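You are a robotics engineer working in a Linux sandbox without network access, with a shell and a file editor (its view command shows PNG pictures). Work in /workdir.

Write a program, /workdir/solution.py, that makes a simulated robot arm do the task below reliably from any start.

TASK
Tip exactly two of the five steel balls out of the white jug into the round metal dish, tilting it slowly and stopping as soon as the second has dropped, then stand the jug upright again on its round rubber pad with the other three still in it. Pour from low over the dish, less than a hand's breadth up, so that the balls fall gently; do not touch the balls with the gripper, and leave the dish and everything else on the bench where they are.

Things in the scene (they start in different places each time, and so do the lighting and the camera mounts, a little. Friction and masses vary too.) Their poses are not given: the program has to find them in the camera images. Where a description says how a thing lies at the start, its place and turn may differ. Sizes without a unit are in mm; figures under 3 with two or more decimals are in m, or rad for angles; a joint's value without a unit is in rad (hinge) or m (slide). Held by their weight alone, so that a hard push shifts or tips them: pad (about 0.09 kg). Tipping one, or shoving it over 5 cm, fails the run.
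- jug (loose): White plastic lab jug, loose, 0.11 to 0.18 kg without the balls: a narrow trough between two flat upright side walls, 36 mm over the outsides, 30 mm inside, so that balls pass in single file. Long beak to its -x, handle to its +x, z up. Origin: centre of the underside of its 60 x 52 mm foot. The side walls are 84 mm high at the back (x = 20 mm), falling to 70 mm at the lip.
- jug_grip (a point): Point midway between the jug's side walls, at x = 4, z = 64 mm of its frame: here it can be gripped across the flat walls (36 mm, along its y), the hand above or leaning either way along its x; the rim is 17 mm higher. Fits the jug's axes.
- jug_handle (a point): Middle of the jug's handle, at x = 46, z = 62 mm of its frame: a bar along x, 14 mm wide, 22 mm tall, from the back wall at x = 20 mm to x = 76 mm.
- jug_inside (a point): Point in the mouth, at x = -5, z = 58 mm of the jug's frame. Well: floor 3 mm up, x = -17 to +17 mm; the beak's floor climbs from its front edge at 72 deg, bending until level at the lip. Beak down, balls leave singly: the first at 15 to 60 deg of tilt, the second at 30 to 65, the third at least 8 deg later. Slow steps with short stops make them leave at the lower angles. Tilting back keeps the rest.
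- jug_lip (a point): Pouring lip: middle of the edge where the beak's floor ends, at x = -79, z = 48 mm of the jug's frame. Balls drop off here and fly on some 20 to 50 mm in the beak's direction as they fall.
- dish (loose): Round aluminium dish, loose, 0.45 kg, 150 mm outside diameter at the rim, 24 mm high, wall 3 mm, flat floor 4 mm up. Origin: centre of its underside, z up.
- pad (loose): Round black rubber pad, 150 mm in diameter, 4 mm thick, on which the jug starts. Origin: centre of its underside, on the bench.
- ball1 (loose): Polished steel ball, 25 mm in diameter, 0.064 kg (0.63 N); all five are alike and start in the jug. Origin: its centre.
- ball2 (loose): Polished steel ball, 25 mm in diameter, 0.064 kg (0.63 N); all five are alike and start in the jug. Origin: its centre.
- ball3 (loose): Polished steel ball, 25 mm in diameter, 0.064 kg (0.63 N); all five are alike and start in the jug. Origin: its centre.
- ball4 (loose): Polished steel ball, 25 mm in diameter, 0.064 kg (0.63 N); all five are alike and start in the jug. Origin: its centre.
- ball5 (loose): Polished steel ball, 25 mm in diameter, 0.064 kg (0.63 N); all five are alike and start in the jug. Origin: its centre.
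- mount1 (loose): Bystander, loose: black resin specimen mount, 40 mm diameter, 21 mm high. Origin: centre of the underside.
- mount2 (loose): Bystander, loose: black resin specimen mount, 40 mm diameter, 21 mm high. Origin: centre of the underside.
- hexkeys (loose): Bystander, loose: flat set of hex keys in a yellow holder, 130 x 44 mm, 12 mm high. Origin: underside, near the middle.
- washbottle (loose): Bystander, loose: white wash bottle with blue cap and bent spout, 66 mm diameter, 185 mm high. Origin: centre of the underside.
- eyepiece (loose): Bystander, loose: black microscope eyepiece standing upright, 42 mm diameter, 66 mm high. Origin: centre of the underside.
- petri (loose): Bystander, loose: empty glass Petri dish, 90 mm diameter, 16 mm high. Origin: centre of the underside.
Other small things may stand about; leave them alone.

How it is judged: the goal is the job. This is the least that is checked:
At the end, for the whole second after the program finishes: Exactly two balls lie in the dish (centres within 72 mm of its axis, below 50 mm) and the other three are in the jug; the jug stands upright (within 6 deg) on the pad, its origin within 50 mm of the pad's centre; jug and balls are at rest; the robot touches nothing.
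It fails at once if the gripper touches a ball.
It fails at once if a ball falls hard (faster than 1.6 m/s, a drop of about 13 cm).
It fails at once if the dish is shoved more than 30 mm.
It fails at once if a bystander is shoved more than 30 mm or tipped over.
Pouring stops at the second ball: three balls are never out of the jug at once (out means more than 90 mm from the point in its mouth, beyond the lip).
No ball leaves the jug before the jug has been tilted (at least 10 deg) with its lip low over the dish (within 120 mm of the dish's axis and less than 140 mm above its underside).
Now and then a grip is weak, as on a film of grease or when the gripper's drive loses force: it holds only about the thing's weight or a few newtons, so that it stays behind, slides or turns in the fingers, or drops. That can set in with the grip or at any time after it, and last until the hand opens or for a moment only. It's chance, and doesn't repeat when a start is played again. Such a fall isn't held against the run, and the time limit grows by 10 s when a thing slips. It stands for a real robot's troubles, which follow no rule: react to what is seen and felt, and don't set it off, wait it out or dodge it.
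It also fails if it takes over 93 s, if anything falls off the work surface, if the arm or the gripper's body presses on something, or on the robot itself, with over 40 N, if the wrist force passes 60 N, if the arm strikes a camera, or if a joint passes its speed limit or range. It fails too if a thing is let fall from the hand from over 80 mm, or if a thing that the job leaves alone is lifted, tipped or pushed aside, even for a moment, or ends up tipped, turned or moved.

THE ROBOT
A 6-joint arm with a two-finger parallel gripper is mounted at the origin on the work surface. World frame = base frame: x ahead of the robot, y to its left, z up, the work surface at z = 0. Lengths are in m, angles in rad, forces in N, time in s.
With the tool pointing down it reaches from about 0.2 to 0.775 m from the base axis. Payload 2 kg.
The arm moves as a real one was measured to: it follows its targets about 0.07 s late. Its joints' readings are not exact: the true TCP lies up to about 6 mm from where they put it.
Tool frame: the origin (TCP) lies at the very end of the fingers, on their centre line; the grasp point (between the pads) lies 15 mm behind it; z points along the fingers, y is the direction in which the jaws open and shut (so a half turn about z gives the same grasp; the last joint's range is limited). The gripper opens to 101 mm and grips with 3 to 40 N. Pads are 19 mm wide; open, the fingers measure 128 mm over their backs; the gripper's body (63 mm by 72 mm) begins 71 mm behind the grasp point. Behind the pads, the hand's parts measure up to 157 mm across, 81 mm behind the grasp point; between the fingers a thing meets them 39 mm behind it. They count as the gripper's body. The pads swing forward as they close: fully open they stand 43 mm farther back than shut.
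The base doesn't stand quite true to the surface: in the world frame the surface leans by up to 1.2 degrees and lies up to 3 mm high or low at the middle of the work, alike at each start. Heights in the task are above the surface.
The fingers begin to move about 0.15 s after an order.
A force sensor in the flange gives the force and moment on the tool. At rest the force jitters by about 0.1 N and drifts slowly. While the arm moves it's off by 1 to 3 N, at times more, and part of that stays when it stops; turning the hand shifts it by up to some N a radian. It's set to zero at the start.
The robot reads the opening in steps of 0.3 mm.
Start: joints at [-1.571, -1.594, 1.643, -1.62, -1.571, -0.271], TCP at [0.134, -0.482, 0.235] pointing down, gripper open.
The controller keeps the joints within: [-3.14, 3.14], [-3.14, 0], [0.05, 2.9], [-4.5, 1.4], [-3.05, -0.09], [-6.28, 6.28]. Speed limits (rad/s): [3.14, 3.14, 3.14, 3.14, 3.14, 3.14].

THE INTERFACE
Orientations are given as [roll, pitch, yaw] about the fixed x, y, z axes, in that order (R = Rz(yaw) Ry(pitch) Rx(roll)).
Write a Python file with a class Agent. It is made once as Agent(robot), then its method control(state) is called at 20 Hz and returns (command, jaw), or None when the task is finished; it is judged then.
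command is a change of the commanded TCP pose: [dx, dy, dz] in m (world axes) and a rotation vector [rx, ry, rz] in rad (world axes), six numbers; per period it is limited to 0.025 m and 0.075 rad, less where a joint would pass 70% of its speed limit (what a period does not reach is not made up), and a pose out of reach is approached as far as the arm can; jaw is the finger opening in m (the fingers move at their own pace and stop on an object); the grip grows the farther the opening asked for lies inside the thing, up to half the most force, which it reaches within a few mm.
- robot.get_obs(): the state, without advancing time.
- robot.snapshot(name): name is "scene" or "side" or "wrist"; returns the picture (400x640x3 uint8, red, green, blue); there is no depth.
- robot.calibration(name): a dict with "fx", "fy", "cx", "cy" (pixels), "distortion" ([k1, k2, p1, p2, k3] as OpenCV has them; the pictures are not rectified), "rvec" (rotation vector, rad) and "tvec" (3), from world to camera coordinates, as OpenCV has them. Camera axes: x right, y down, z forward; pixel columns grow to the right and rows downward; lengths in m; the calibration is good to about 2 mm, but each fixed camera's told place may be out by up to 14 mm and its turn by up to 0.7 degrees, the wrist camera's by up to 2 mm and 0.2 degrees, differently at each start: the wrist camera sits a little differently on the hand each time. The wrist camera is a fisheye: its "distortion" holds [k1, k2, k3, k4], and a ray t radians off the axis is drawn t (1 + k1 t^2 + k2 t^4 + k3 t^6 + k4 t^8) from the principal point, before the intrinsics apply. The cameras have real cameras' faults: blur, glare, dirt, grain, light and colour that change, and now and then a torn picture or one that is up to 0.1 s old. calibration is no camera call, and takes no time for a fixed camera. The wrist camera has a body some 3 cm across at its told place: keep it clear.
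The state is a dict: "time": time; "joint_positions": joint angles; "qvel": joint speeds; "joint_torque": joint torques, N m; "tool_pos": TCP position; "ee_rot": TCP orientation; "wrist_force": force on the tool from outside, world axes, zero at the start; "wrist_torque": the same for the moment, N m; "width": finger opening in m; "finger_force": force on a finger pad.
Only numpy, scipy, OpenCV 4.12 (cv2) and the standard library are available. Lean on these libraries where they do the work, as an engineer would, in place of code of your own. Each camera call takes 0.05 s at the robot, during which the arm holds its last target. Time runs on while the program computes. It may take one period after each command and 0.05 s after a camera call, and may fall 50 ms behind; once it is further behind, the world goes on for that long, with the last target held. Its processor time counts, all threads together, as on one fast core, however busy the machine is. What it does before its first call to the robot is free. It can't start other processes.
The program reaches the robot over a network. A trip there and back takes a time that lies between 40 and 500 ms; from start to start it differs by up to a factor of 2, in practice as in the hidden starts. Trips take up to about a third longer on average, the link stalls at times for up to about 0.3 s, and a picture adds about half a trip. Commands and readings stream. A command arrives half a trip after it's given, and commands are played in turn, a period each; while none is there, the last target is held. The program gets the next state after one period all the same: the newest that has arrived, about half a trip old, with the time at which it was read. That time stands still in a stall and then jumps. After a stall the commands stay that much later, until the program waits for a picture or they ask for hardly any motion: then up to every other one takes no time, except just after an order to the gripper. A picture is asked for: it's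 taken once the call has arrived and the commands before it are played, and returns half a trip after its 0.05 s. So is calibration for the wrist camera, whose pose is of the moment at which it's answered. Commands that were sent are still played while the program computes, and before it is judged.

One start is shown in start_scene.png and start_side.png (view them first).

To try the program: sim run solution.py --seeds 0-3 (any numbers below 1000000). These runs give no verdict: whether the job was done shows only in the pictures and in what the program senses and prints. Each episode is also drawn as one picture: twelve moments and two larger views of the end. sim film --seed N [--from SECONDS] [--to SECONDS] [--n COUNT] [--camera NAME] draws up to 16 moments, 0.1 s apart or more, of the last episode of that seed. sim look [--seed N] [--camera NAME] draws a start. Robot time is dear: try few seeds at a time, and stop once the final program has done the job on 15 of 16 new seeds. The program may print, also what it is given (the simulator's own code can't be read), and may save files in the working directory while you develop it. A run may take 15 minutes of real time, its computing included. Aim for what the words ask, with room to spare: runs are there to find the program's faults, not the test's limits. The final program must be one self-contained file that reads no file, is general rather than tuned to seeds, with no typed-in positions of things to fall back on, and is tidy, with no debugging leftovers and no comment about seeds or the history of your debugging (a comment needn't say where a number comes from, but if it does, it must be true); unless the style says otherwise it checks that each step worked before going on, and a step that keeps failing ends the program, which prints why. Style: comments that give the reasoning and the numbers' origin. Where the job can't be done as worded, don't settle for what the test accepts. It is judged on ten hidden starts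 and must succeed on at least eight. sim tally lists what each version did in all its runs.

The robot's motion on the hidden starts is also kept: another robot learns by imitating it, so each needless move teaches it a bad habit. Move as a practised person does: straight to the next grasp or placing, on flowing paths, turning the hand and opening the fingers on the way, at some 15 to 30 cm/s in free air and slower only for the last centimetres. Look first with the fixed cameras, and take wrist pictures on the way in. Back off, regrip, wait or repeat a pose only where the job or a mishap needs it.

View /workdir/start_scene.png

View /workdir/start_side.png

```bash
cd /workdir; ls -la; sim --help; sim run --help; sim look --help; sim film --help; nproc; python3 -V
```

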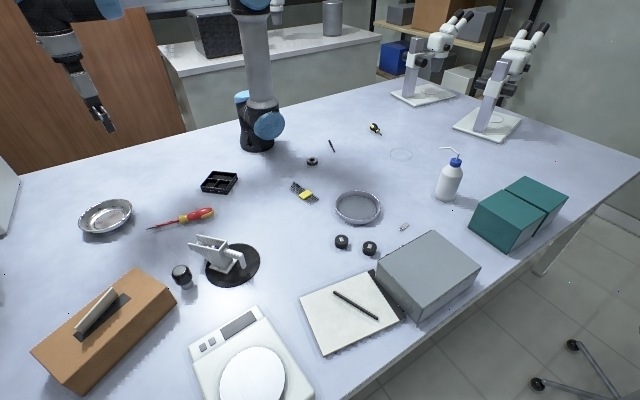

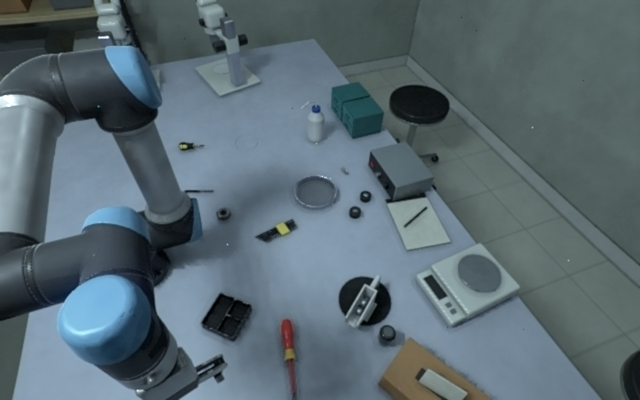

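```text
total 620
drwxr-xr-x  3 agent agent   4096 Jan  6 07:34 .
drwxr-xr-x 23 root  root    4096 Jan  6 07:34 ..
drwxr-xr-x  2 agent agent   4096 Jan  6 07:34 pics
-rw-r--r--  1 agent agent 335287 Jan  1  1970 start_scene.png
-rw-r--r--  1 agent agent 284164 Jan  1  1970 start_side.png
usage: sim [-h] {run,look,film,tally} ...

positional arguments:
  {run,look,film,tally}

options:
  -h, --help            show this help message and exit
usage: sim run [-h] [--seeds SEEDS] [--film] program

positional arguments:
  program

options:
  -h, --help     show this help message and exit
  --seeds SEEDS
  --film
usage: sim look [-h] [--seed SEED] [--camera CAMERA]

options:
  -h, --help       show this help message and exit
  --seed SEED
  --camera CAMERA
usage: sim film [-h] [--seed SEED] [--from START] [--to STOP] [--n N]
                [--camera CAMERA]

options:
  -h, --help       show this help message and exit
  --seed SEED
  --from START
  --to STOP
  --n N
  --camera CAMERA
4
Python 3.13.15
```

```bash
cd /workdir; for s in 0 1 2 3; do sim look --seed $s; done; sim look --seed 0 --camera wrist; ls -la pics; sim tally
```

```text
picture: /workdir/pics/look_1.png
picture: /workdir/pics/look_2.png
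picture: /workdir/pics/look_3.png
picture: /workdir/pics/look_4.png
picture: /workdir/pics/look_5.png
total 1520
drwxr-xr-x 2 agent agent   4096 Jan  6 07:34 .
drwxr-xr-x 3 agent agent   4096 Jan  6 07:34 ..
-rw-r--r-- 1 agent agent 476830 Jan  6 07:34 look_1.png
-rw-r--r-- 1 agent agent 274665 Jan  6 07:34 look_2.png
-rw-r--r-- 1 agent agent 300461 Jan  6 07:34 look_3.png
-rw-r--r-- 1 agent agent 282042 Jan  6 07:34 look_4.png
-rw-r--r-- 1 agent agent 202401 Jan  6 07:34 look_5.png
no runs yet
```

View /workdir/pics/look_1.png

View /workdir/pics/look_2.png

View /workdir/pics/look_3.png

View /workdir/pics/look_5.png

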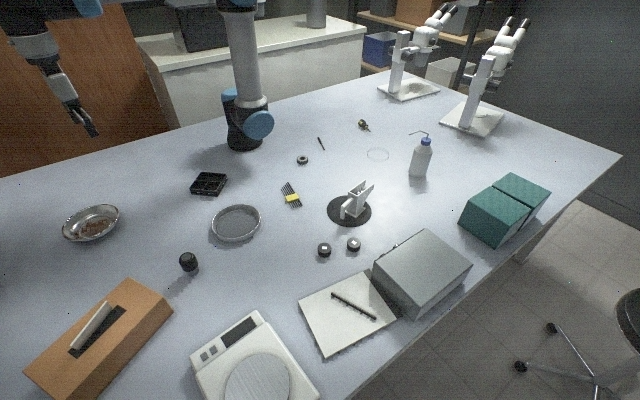

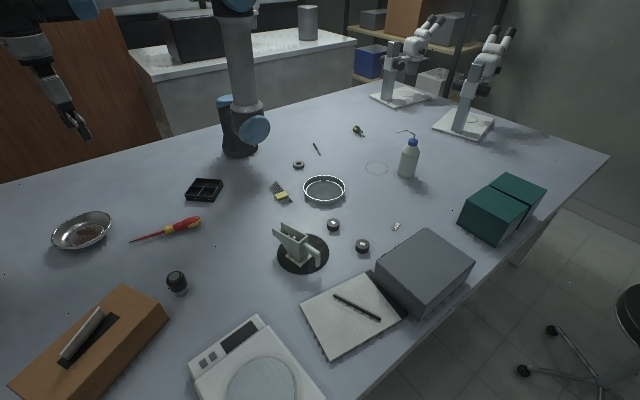

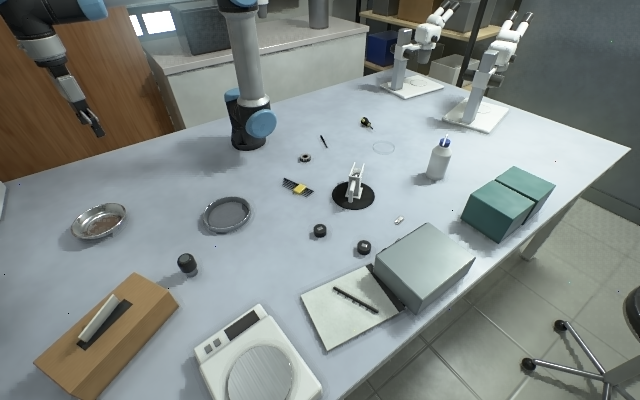

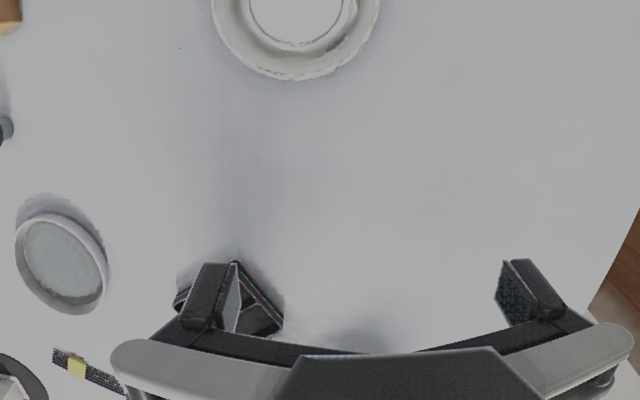

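```bash
mkdir -p /workdir/dev/data; cd /workdir; cat > dev/probe0.py <<'E'
import numpy as np, cv2, pickle, time, os, glob
class Agent:
    def __init__(s, robot):
        s.r=robot
    def control(s, st):
        d={'st':st}
        for n in ('scene','side','wrist'):
            d[n]=(s.r.snapshot(n), s.r.calibration(n)); print(n, s.r.get_obs()['time'])
        for n in ('scene','side'):
            d[n+'2']=(s.r.snapshot(n), s.r.calibration(n))
        k=len(glob.glob('/workdir/dev/data/s_*.pkl'))
        pickle.dump(d,open('/workdir/dev/data/s_%d_%d.pkl'%(k,os.getpid()),'wb'))
        print(k,os.getpid(),os.getcwd()); print(st); print({n:d[n][1] for n in ('scene','side','wrist')})
        return None
E
time sim run dev/probe0.py --seeds 0-1; ls dev/data pics
```

```text
seed 0: ran (1.97 s)
  peaks (forces smoothed over 0.04 s; joint_speed as a share of its limit): {'wrist_N': 0.03, 'joint_speed': 0.0}
  printed:
    scene 0.1
    side 0.225
    wrist 0.4
    1 1188 /workdir
    {'time': 0.0, 'joint_positions': array([-1.571304, -1.5939  ,  1.643424, -1.6203  , -1.5708  , -0.27132 ]), 'qvel': array([ 0.0012241 , -0.00040937, -0.0026159 , -0.00030449, -0.00183039,
           -0.00018021]), 'joint_torque': array([-7.83367889e-02, -2.16674231e+01, -2.25135454e+01, -2.40223218e+00,
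           -1.69150968e-02,  1.73862762e-03]), 'tool_pos': array([ 0.13375421, -0.48176238,  0.23498207]), 'ee_rot': array([-3.14159074e+00,  2.05676309e-05, -1.29998400e+00]), 'wrist_force': array([0., 0., 0.]), 'wrist_torque': array([-6.89360063e-05, -9.69951632e-04,  5.86733829e-04]), 'finger_force': 0.0, 'width': 0.100804}
    {'scene': {'fx': 290.55555555555554, 'fy': 290.55555555555554, 'cx': 319.77777777777777, 'cy': 199.77777777777777, 'distortion': array([0., 0., 0., 0., 0.]), 'rvec': array([ 2.10381422,  1.08276833, -0.46755989]), 'tvec': array([-0.32820491, -0.23994541,  1.28596368])}, 'side': {'fx': 365.2888888888889, 'fy': 365.2888888888889, 'cx': 319.5, 'cy': 199.5, 'distortion': array([-0.05,  0.06,  0.  ,  0.  ,  0.  ]), 'rvec': array([ 2.4013651 , -0.40129446,  0.16421572]), 'tvec': array([-0.51927368,  0.17937519,  1.06058438])}, 'wrist': {'fx': 419.3, 'fy': 419.0, 'cx': 319.5, 'cy': 199.5, 'distortion': array([-0.012,  0.   ,  0.   ,  0.   ]), 'rvec': array([-0.41071548,  3.00119331,  0.60332293]), 'tvec': array([0.01821119, 0.38380181, 0.60401302])}}
seed 1: ran (1.89 s)
  peaks (forces smoothed over 0.04 s; joint_speed as a share of its limit): {'wrist_N': 0.03, 'joint_speed': 0.0}
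  printed:
    scene 0.0917
    side 0.2
    wrist 0.3583
    0 1189 /workdir
    {'time': 0.0, 'joint_positions': array([-1.571304, -1.5939  ,  1.6434  , -1.620312, -1.5708  , -0.271296]), 'qvel': array([-0.00019424,  0.00059046, -0.00231339,  0.00046377,  0.0021164 ,
            0.0016094 ]), 'joint_torque': array([-7.74019623e-02, -2.16730760e+01, -2.25114118e+01, -2.40159198e+00,
           -1.21514287e-02,  4.02869703e-03]), 'tool_pos': array([ 0.13375421, -0.48177485,  0.23499507]), 'ee_rot': array([ 3.14158491e+00, -1.41156018e-05, -1.30000800e+00]), 'wrist_force': array([0., 0., 0.]), 'wrist_torque': array([0.01124229, 0.00749443, 0.00423622]), 'finger_force': 0.0, 'width': 0.100804}
    {'scene': {'fx': 290.55555555555554, 'fy': 290.55555555555554, 'cx': 319.77777777777777, 'cy': 199.77777777777777, 'distortion': array([0., 0., 0., 0., 0.]), 'rvec': array([ 2.07977294,  1.04172098, -0.46425805]), 'tvec': array([-0.34842539, -0.23468668,  1.26900161])}, 'side': {'fx': 365.2888888888889, 'fy': 365.2888888888889, 'cx': 319.5, 'cy': 199.5, 'distortion': array([-0.05,  0.06,  0.  ,  0.  ,  0.  ]), 'rvec': array([ 2.40655618, -0.44755009,  0.15193107]), 'tvec': array([-0.51265513,  0.20202314,  1.06420182])}, 'wrist': {'fx': 419.3, 'fy': 419.0, 'cx': 319.5, 'cy': 199.5, 'distortion': array([-0.012,  0.   ,  0.   ,  0.   ]), 'rvec': array([-0.41071539,  3.0011933 ,  0.6033229 ]), 'tvec': array([0.01821059, 0.38380209, 0.6040117 ])}}
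2 run
dev/data:
s_0_1189.pkl
s_1_1188.pkl

pics:
look_1.png
look_2.png
look_3.png
look_4.png
look_5.png

real	0m4.106s
user	0m0.028s
sys	0m0.005s
```

```bash
cd /workdir; mv dev/data/s_1_1188.pkl dev/data/start_0.pkl; mv dev/data/s_0_1189.pkl dev/data/start_1.pkl
cat > dev/probe0.py <<'E'
import numpy as np, pickle, uuid
class Agent:
    def __init__(s, robot):
        s.r=robot
    def control(s, st):
        d={'st':st}
        for n in ('scene','side','wrist'):
            d[n]=(s.r.snapshot(n), s.r.calibration(n))
        k=uuid.uuid4().hex[:8]
        pickle.dump(d,open('/workdir/dev/data/tmp_%s.pkl'%k,'wb'))
        print('LOGID',k, s.r.get_obs()['time'])
        return None
E
cat > dev/run.sh <<'E'
#!/bin/bash
# usage: run.sh prog seeds prefix
cd /workdir
sim run $1 --seeds $2 > dev/last.txt 2>&1
python3 - "$3" <<'P'
import re,sys,os
seed=None
for l in open('/workdir/dev/last.txt'):
    m=re.match(r'seed (\d+)',l)
    if m: seed=m.group(1)
    m=re.search(r'LOGID (\w+)',l)
    if m and os.path.exists('/workdir/dev/data/tmp_%s.pkl'%m.group(1)): os.replace('/workdir/dev/data/tmp_%s.pkl'%m.group(1),'/workdir/dev/data/%s_%s.pkl'%(sys.argv[1],seed))
P
cat dev/last.txt
E
chmod +x dev/run.sh; dev/run.sh dev/probe0.py 2-15 start | grep LOGID
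cat > dev/lib.py <<'E'
import numpy as np, cv2, pickle
def load(n): return pickle.load(open('/workdir/dev/data/%s.pkl'%n,'rb'))
def proj(c,P):
    K=np.array([[c['fx'],0,c['cx']],[0,c['fy'],c['cy']],[0,0,1]])
    P=np.asarray(P,float).reshape(-1,1,3)
    if len(c['distortion'])==4: return cv2.fisheye.projectPoints(P,c['rvec'],c['tvec'],K,c['distortion'])[0].reshape(-1,2)
    return cv2.projectPoints(P,c['rvec'],c['tvec'],K,c['distortion'])[0].reshape(-1,2)
def ortho(im,c,x0=0.1,x1=0.85,y0=-0.55,y1=0.55,res=0.002,z=0):
    xs=np.arange(x0,x1,res); ys=np.arange(y0,y1,res)
    X,Y=np.meshgrid(xs,ys,indexing='ij')
    uv=proj(c,np.stack([X,Y,X*0+z],-1)).astype(np.float32).reshape(len(xs),len(ys),2)
    return cv2.remap(im,uv[...,0],uv[...,1],cv2.INTER_LINEAR)
def save(n,im): cv2.imwrite('/workdir/pics/'+n+'.png',im[...,::-1])
def tile(L,w):
    L=list(L)
    while len(L)%w: L.append(L[0]*0)
    return np.vstack([np.hstack(L[i:i+w]) for i in range(0,len(L),w)])
E
cd dev; python3 -c "
from lib import *
for n in ('scene','side'):
  save('o_'+n,tile([ortho(*load('start_%d'%s)[n],res=0.0025) for s in range(16)],4))
d=load('start_0')
for n in ('scene','side','wrist'):
  c=d[n][1];R=cv2.Rodrigues(c['rvec'])[0];print(n,-R.T@c['tvec'],R)
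from scipy.spatial.transform import Rotation as Ro
Rt=Ro.from_euler('xyz',d['st']['ee_rot']).as_matrix()
print(Rt.T@(-R.T@c['tvec']-d['st']['tool_pos']), Rt.T@R.T)
"
```

View /workdir/pics/o_scene.png

View /workdir/pics/o_side.png

```text
    LOGID dcc351c5 0.3583
    LOGID ce41d699 0.3583
    LOGID 7b0c26ca 0.35
    LOGID 4fe23b42 0.425
    LOGID c73f9849 0.425
    LOGID c52d0433 0.45
    LOGID 3703fc82 0.3583
    LOGID bb6c3692 0.3833
    LOGID 0829d1cf 0.4
    LOGID 6f727e5f 0.3833
    LOGID 926f8c7a 0.3667
    LOGID 2ff6741c 0.35
    LOGID 3e8eb9f2 0.3583
    LOGID e3b9a74a 0.4667
scene [ 1.08863164 -0.38018996  0.6995224 ] [[ 0.58264331  0.81271735  0.00415704]
 [ 0.55423486 -0.39358375 -0.73342726]
 [-0.59443292  0.42963046 -0.67975523]]
side [ 0.29732794 -0.69509427  0.92471611] [[ 0.94430683 -0.32889228  0.01069921]
 [-0.24204195 -0.71623725 -0.65453792]
 [ 0.22293564  0.61549498 -0.75595346]]
wrist [ 0.17509359 -0.56095629  0.40882452] [[-9.63259621e-01 -2.68571488e-01 -5.07468624e-04]
 [-2.47903659e-01  8.88402239e-01  3.86374477e-01]
 [-1.03318332e-01  3.72304736e-01 -9.22341859e-01]]
[ 0.08736289 -0.01864756 -0.17384421] [[ 1.09744610e-03 -9.22349154e-01 -3.86355838e-01]
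 [ 9.99999270e-01  1.20754646e-03 -4.22774937e-05]
 [ 5.05537235e-04 -3.86355509e-01  9.22349806e-01]]
```

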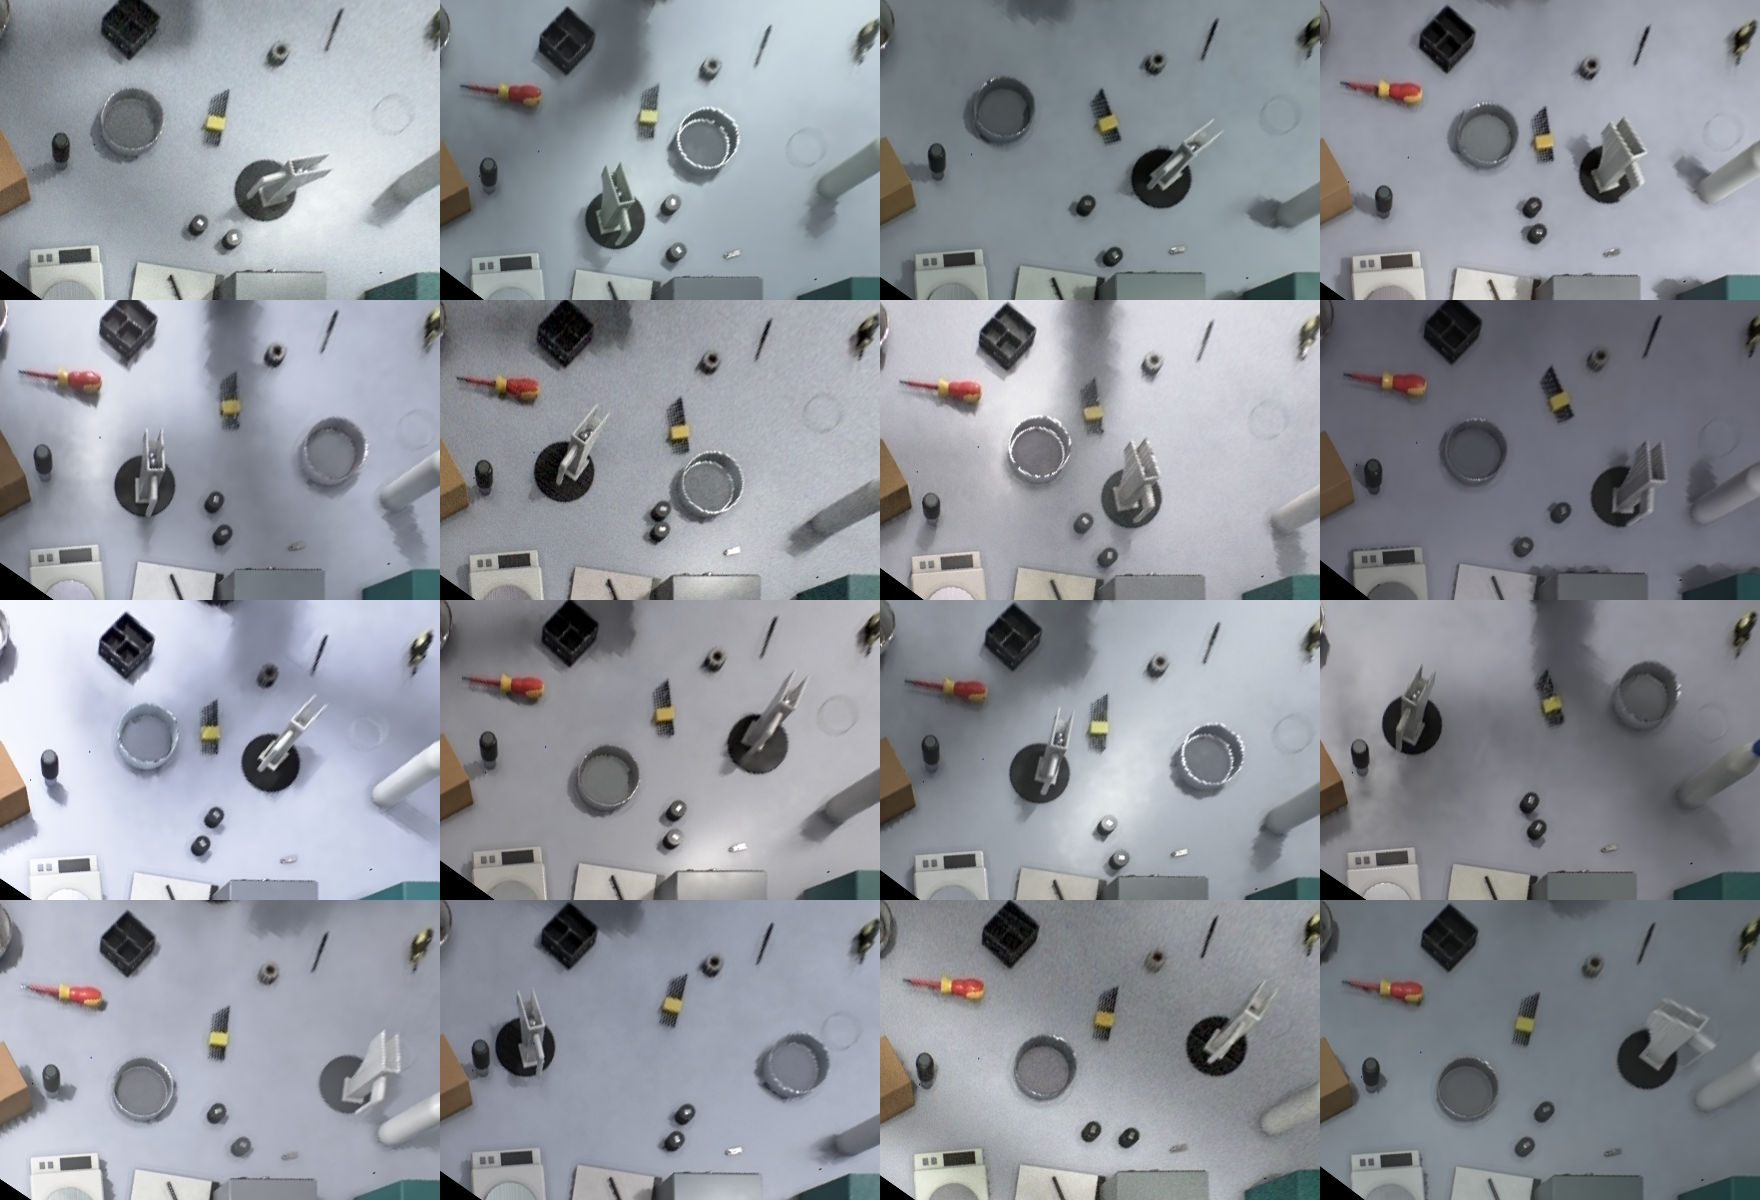

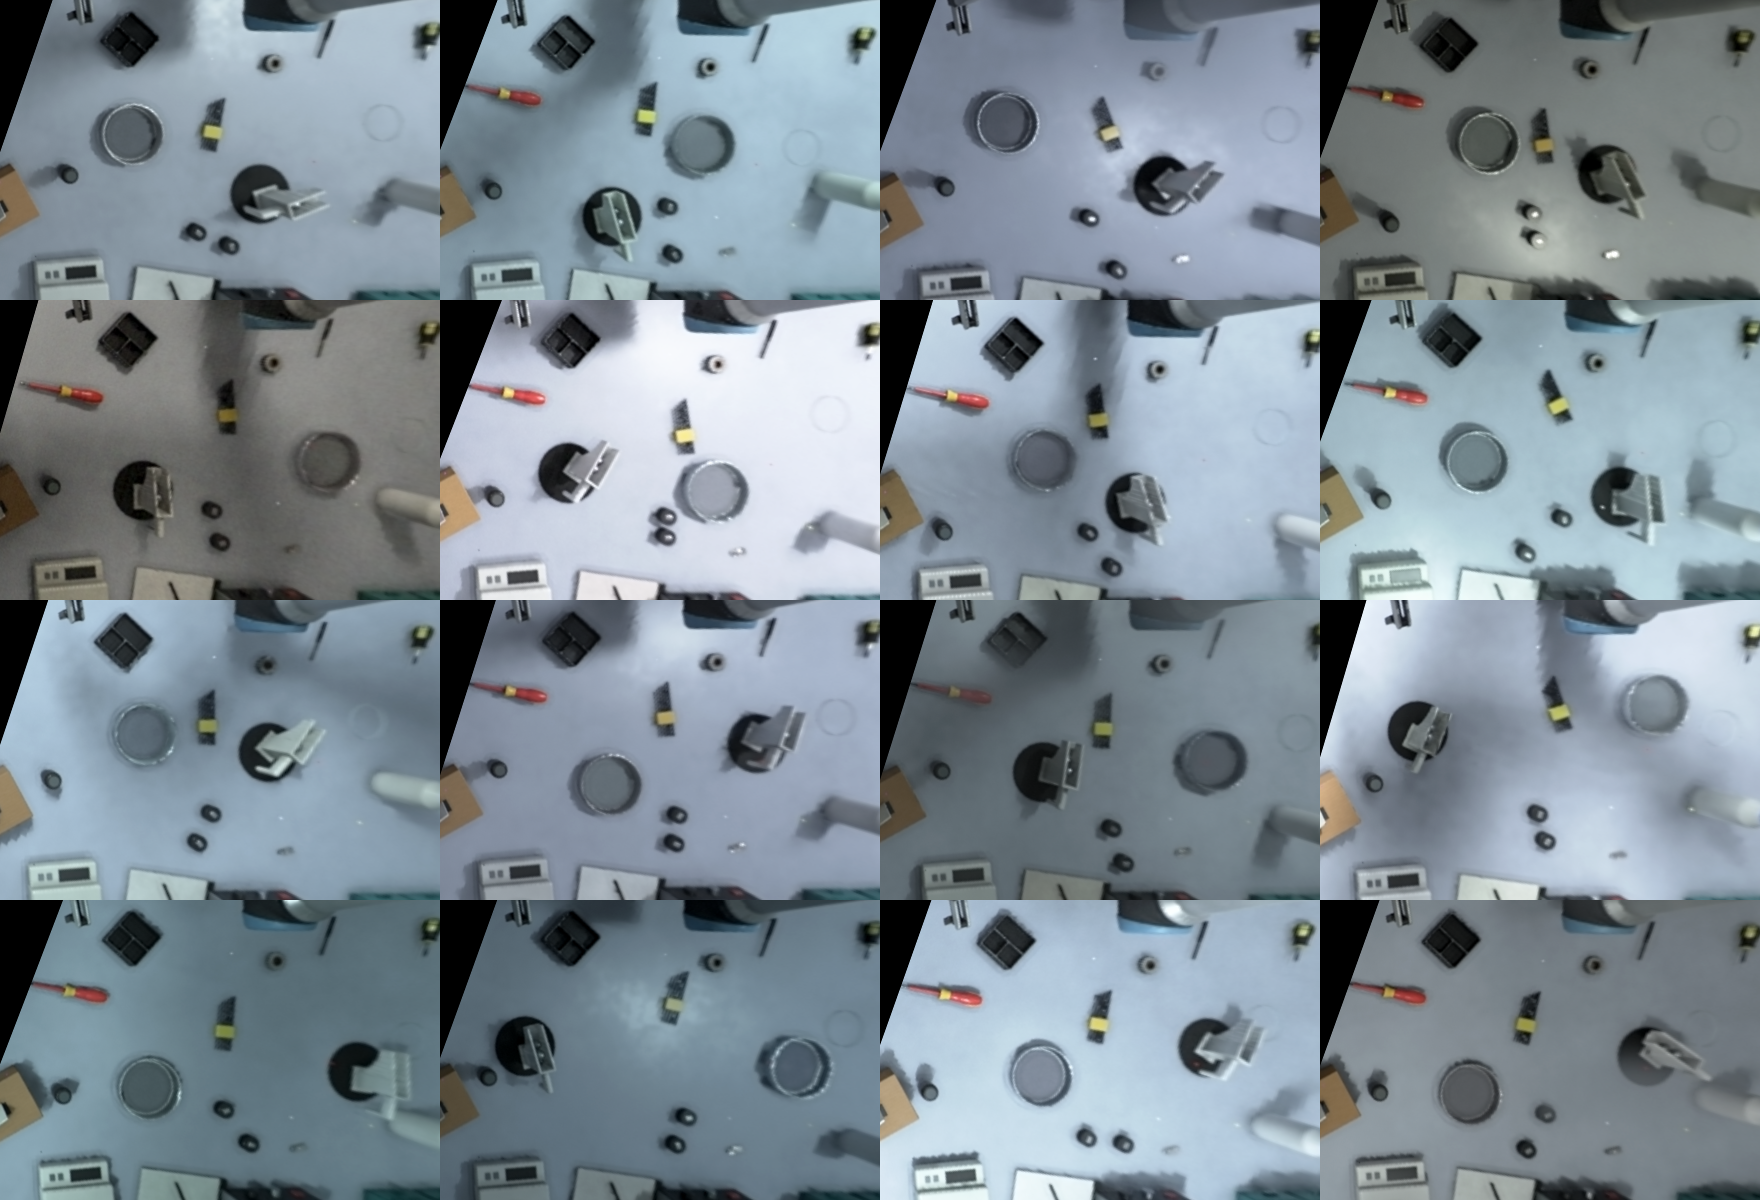

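```bash
cd /workdir/dev; cat > t1.py <<'E'
from lib import *
pads=[(190,262),(218,173),(182,282),(175,290),(188,144),(172,126),(200,253),(196,303),(157,270),(141,318),(172,158),(128,95),(178,355),(147,85),(146,333),(158,328)]
dish=[(130,132),(143,265),(117,126),(140,167),(158,330),(186,274),(155,162),(157,156),(136,144),(182,169),(159,332),(102,330),(188,146),(168,355),(171,162),(191,148)]
f=lambda p:np.array([0.1+p[0]*.0025,-.55+p[1]*.0025,0])
pads=[f(p) for p in pads];dish=[f(p) for p in dish]
if __name__=='__main__':
  L=[]
  for s in range(16):
    d=load('start_%d'%s)
    for n in ('scene','side'):
      u,v=proj(d[n][1],pads[s]+[0,0,.03])[0].astype(int)
      L.append(cv2.resize(d[n][0][v-42:v+42,u-42:u+42],None,fx=3,fy=3,interpolation=cv2.INTER_CUBIC))
  save('z',tile(L,8))
E
python3 t1.py
```

View /workdir/pics/z.png

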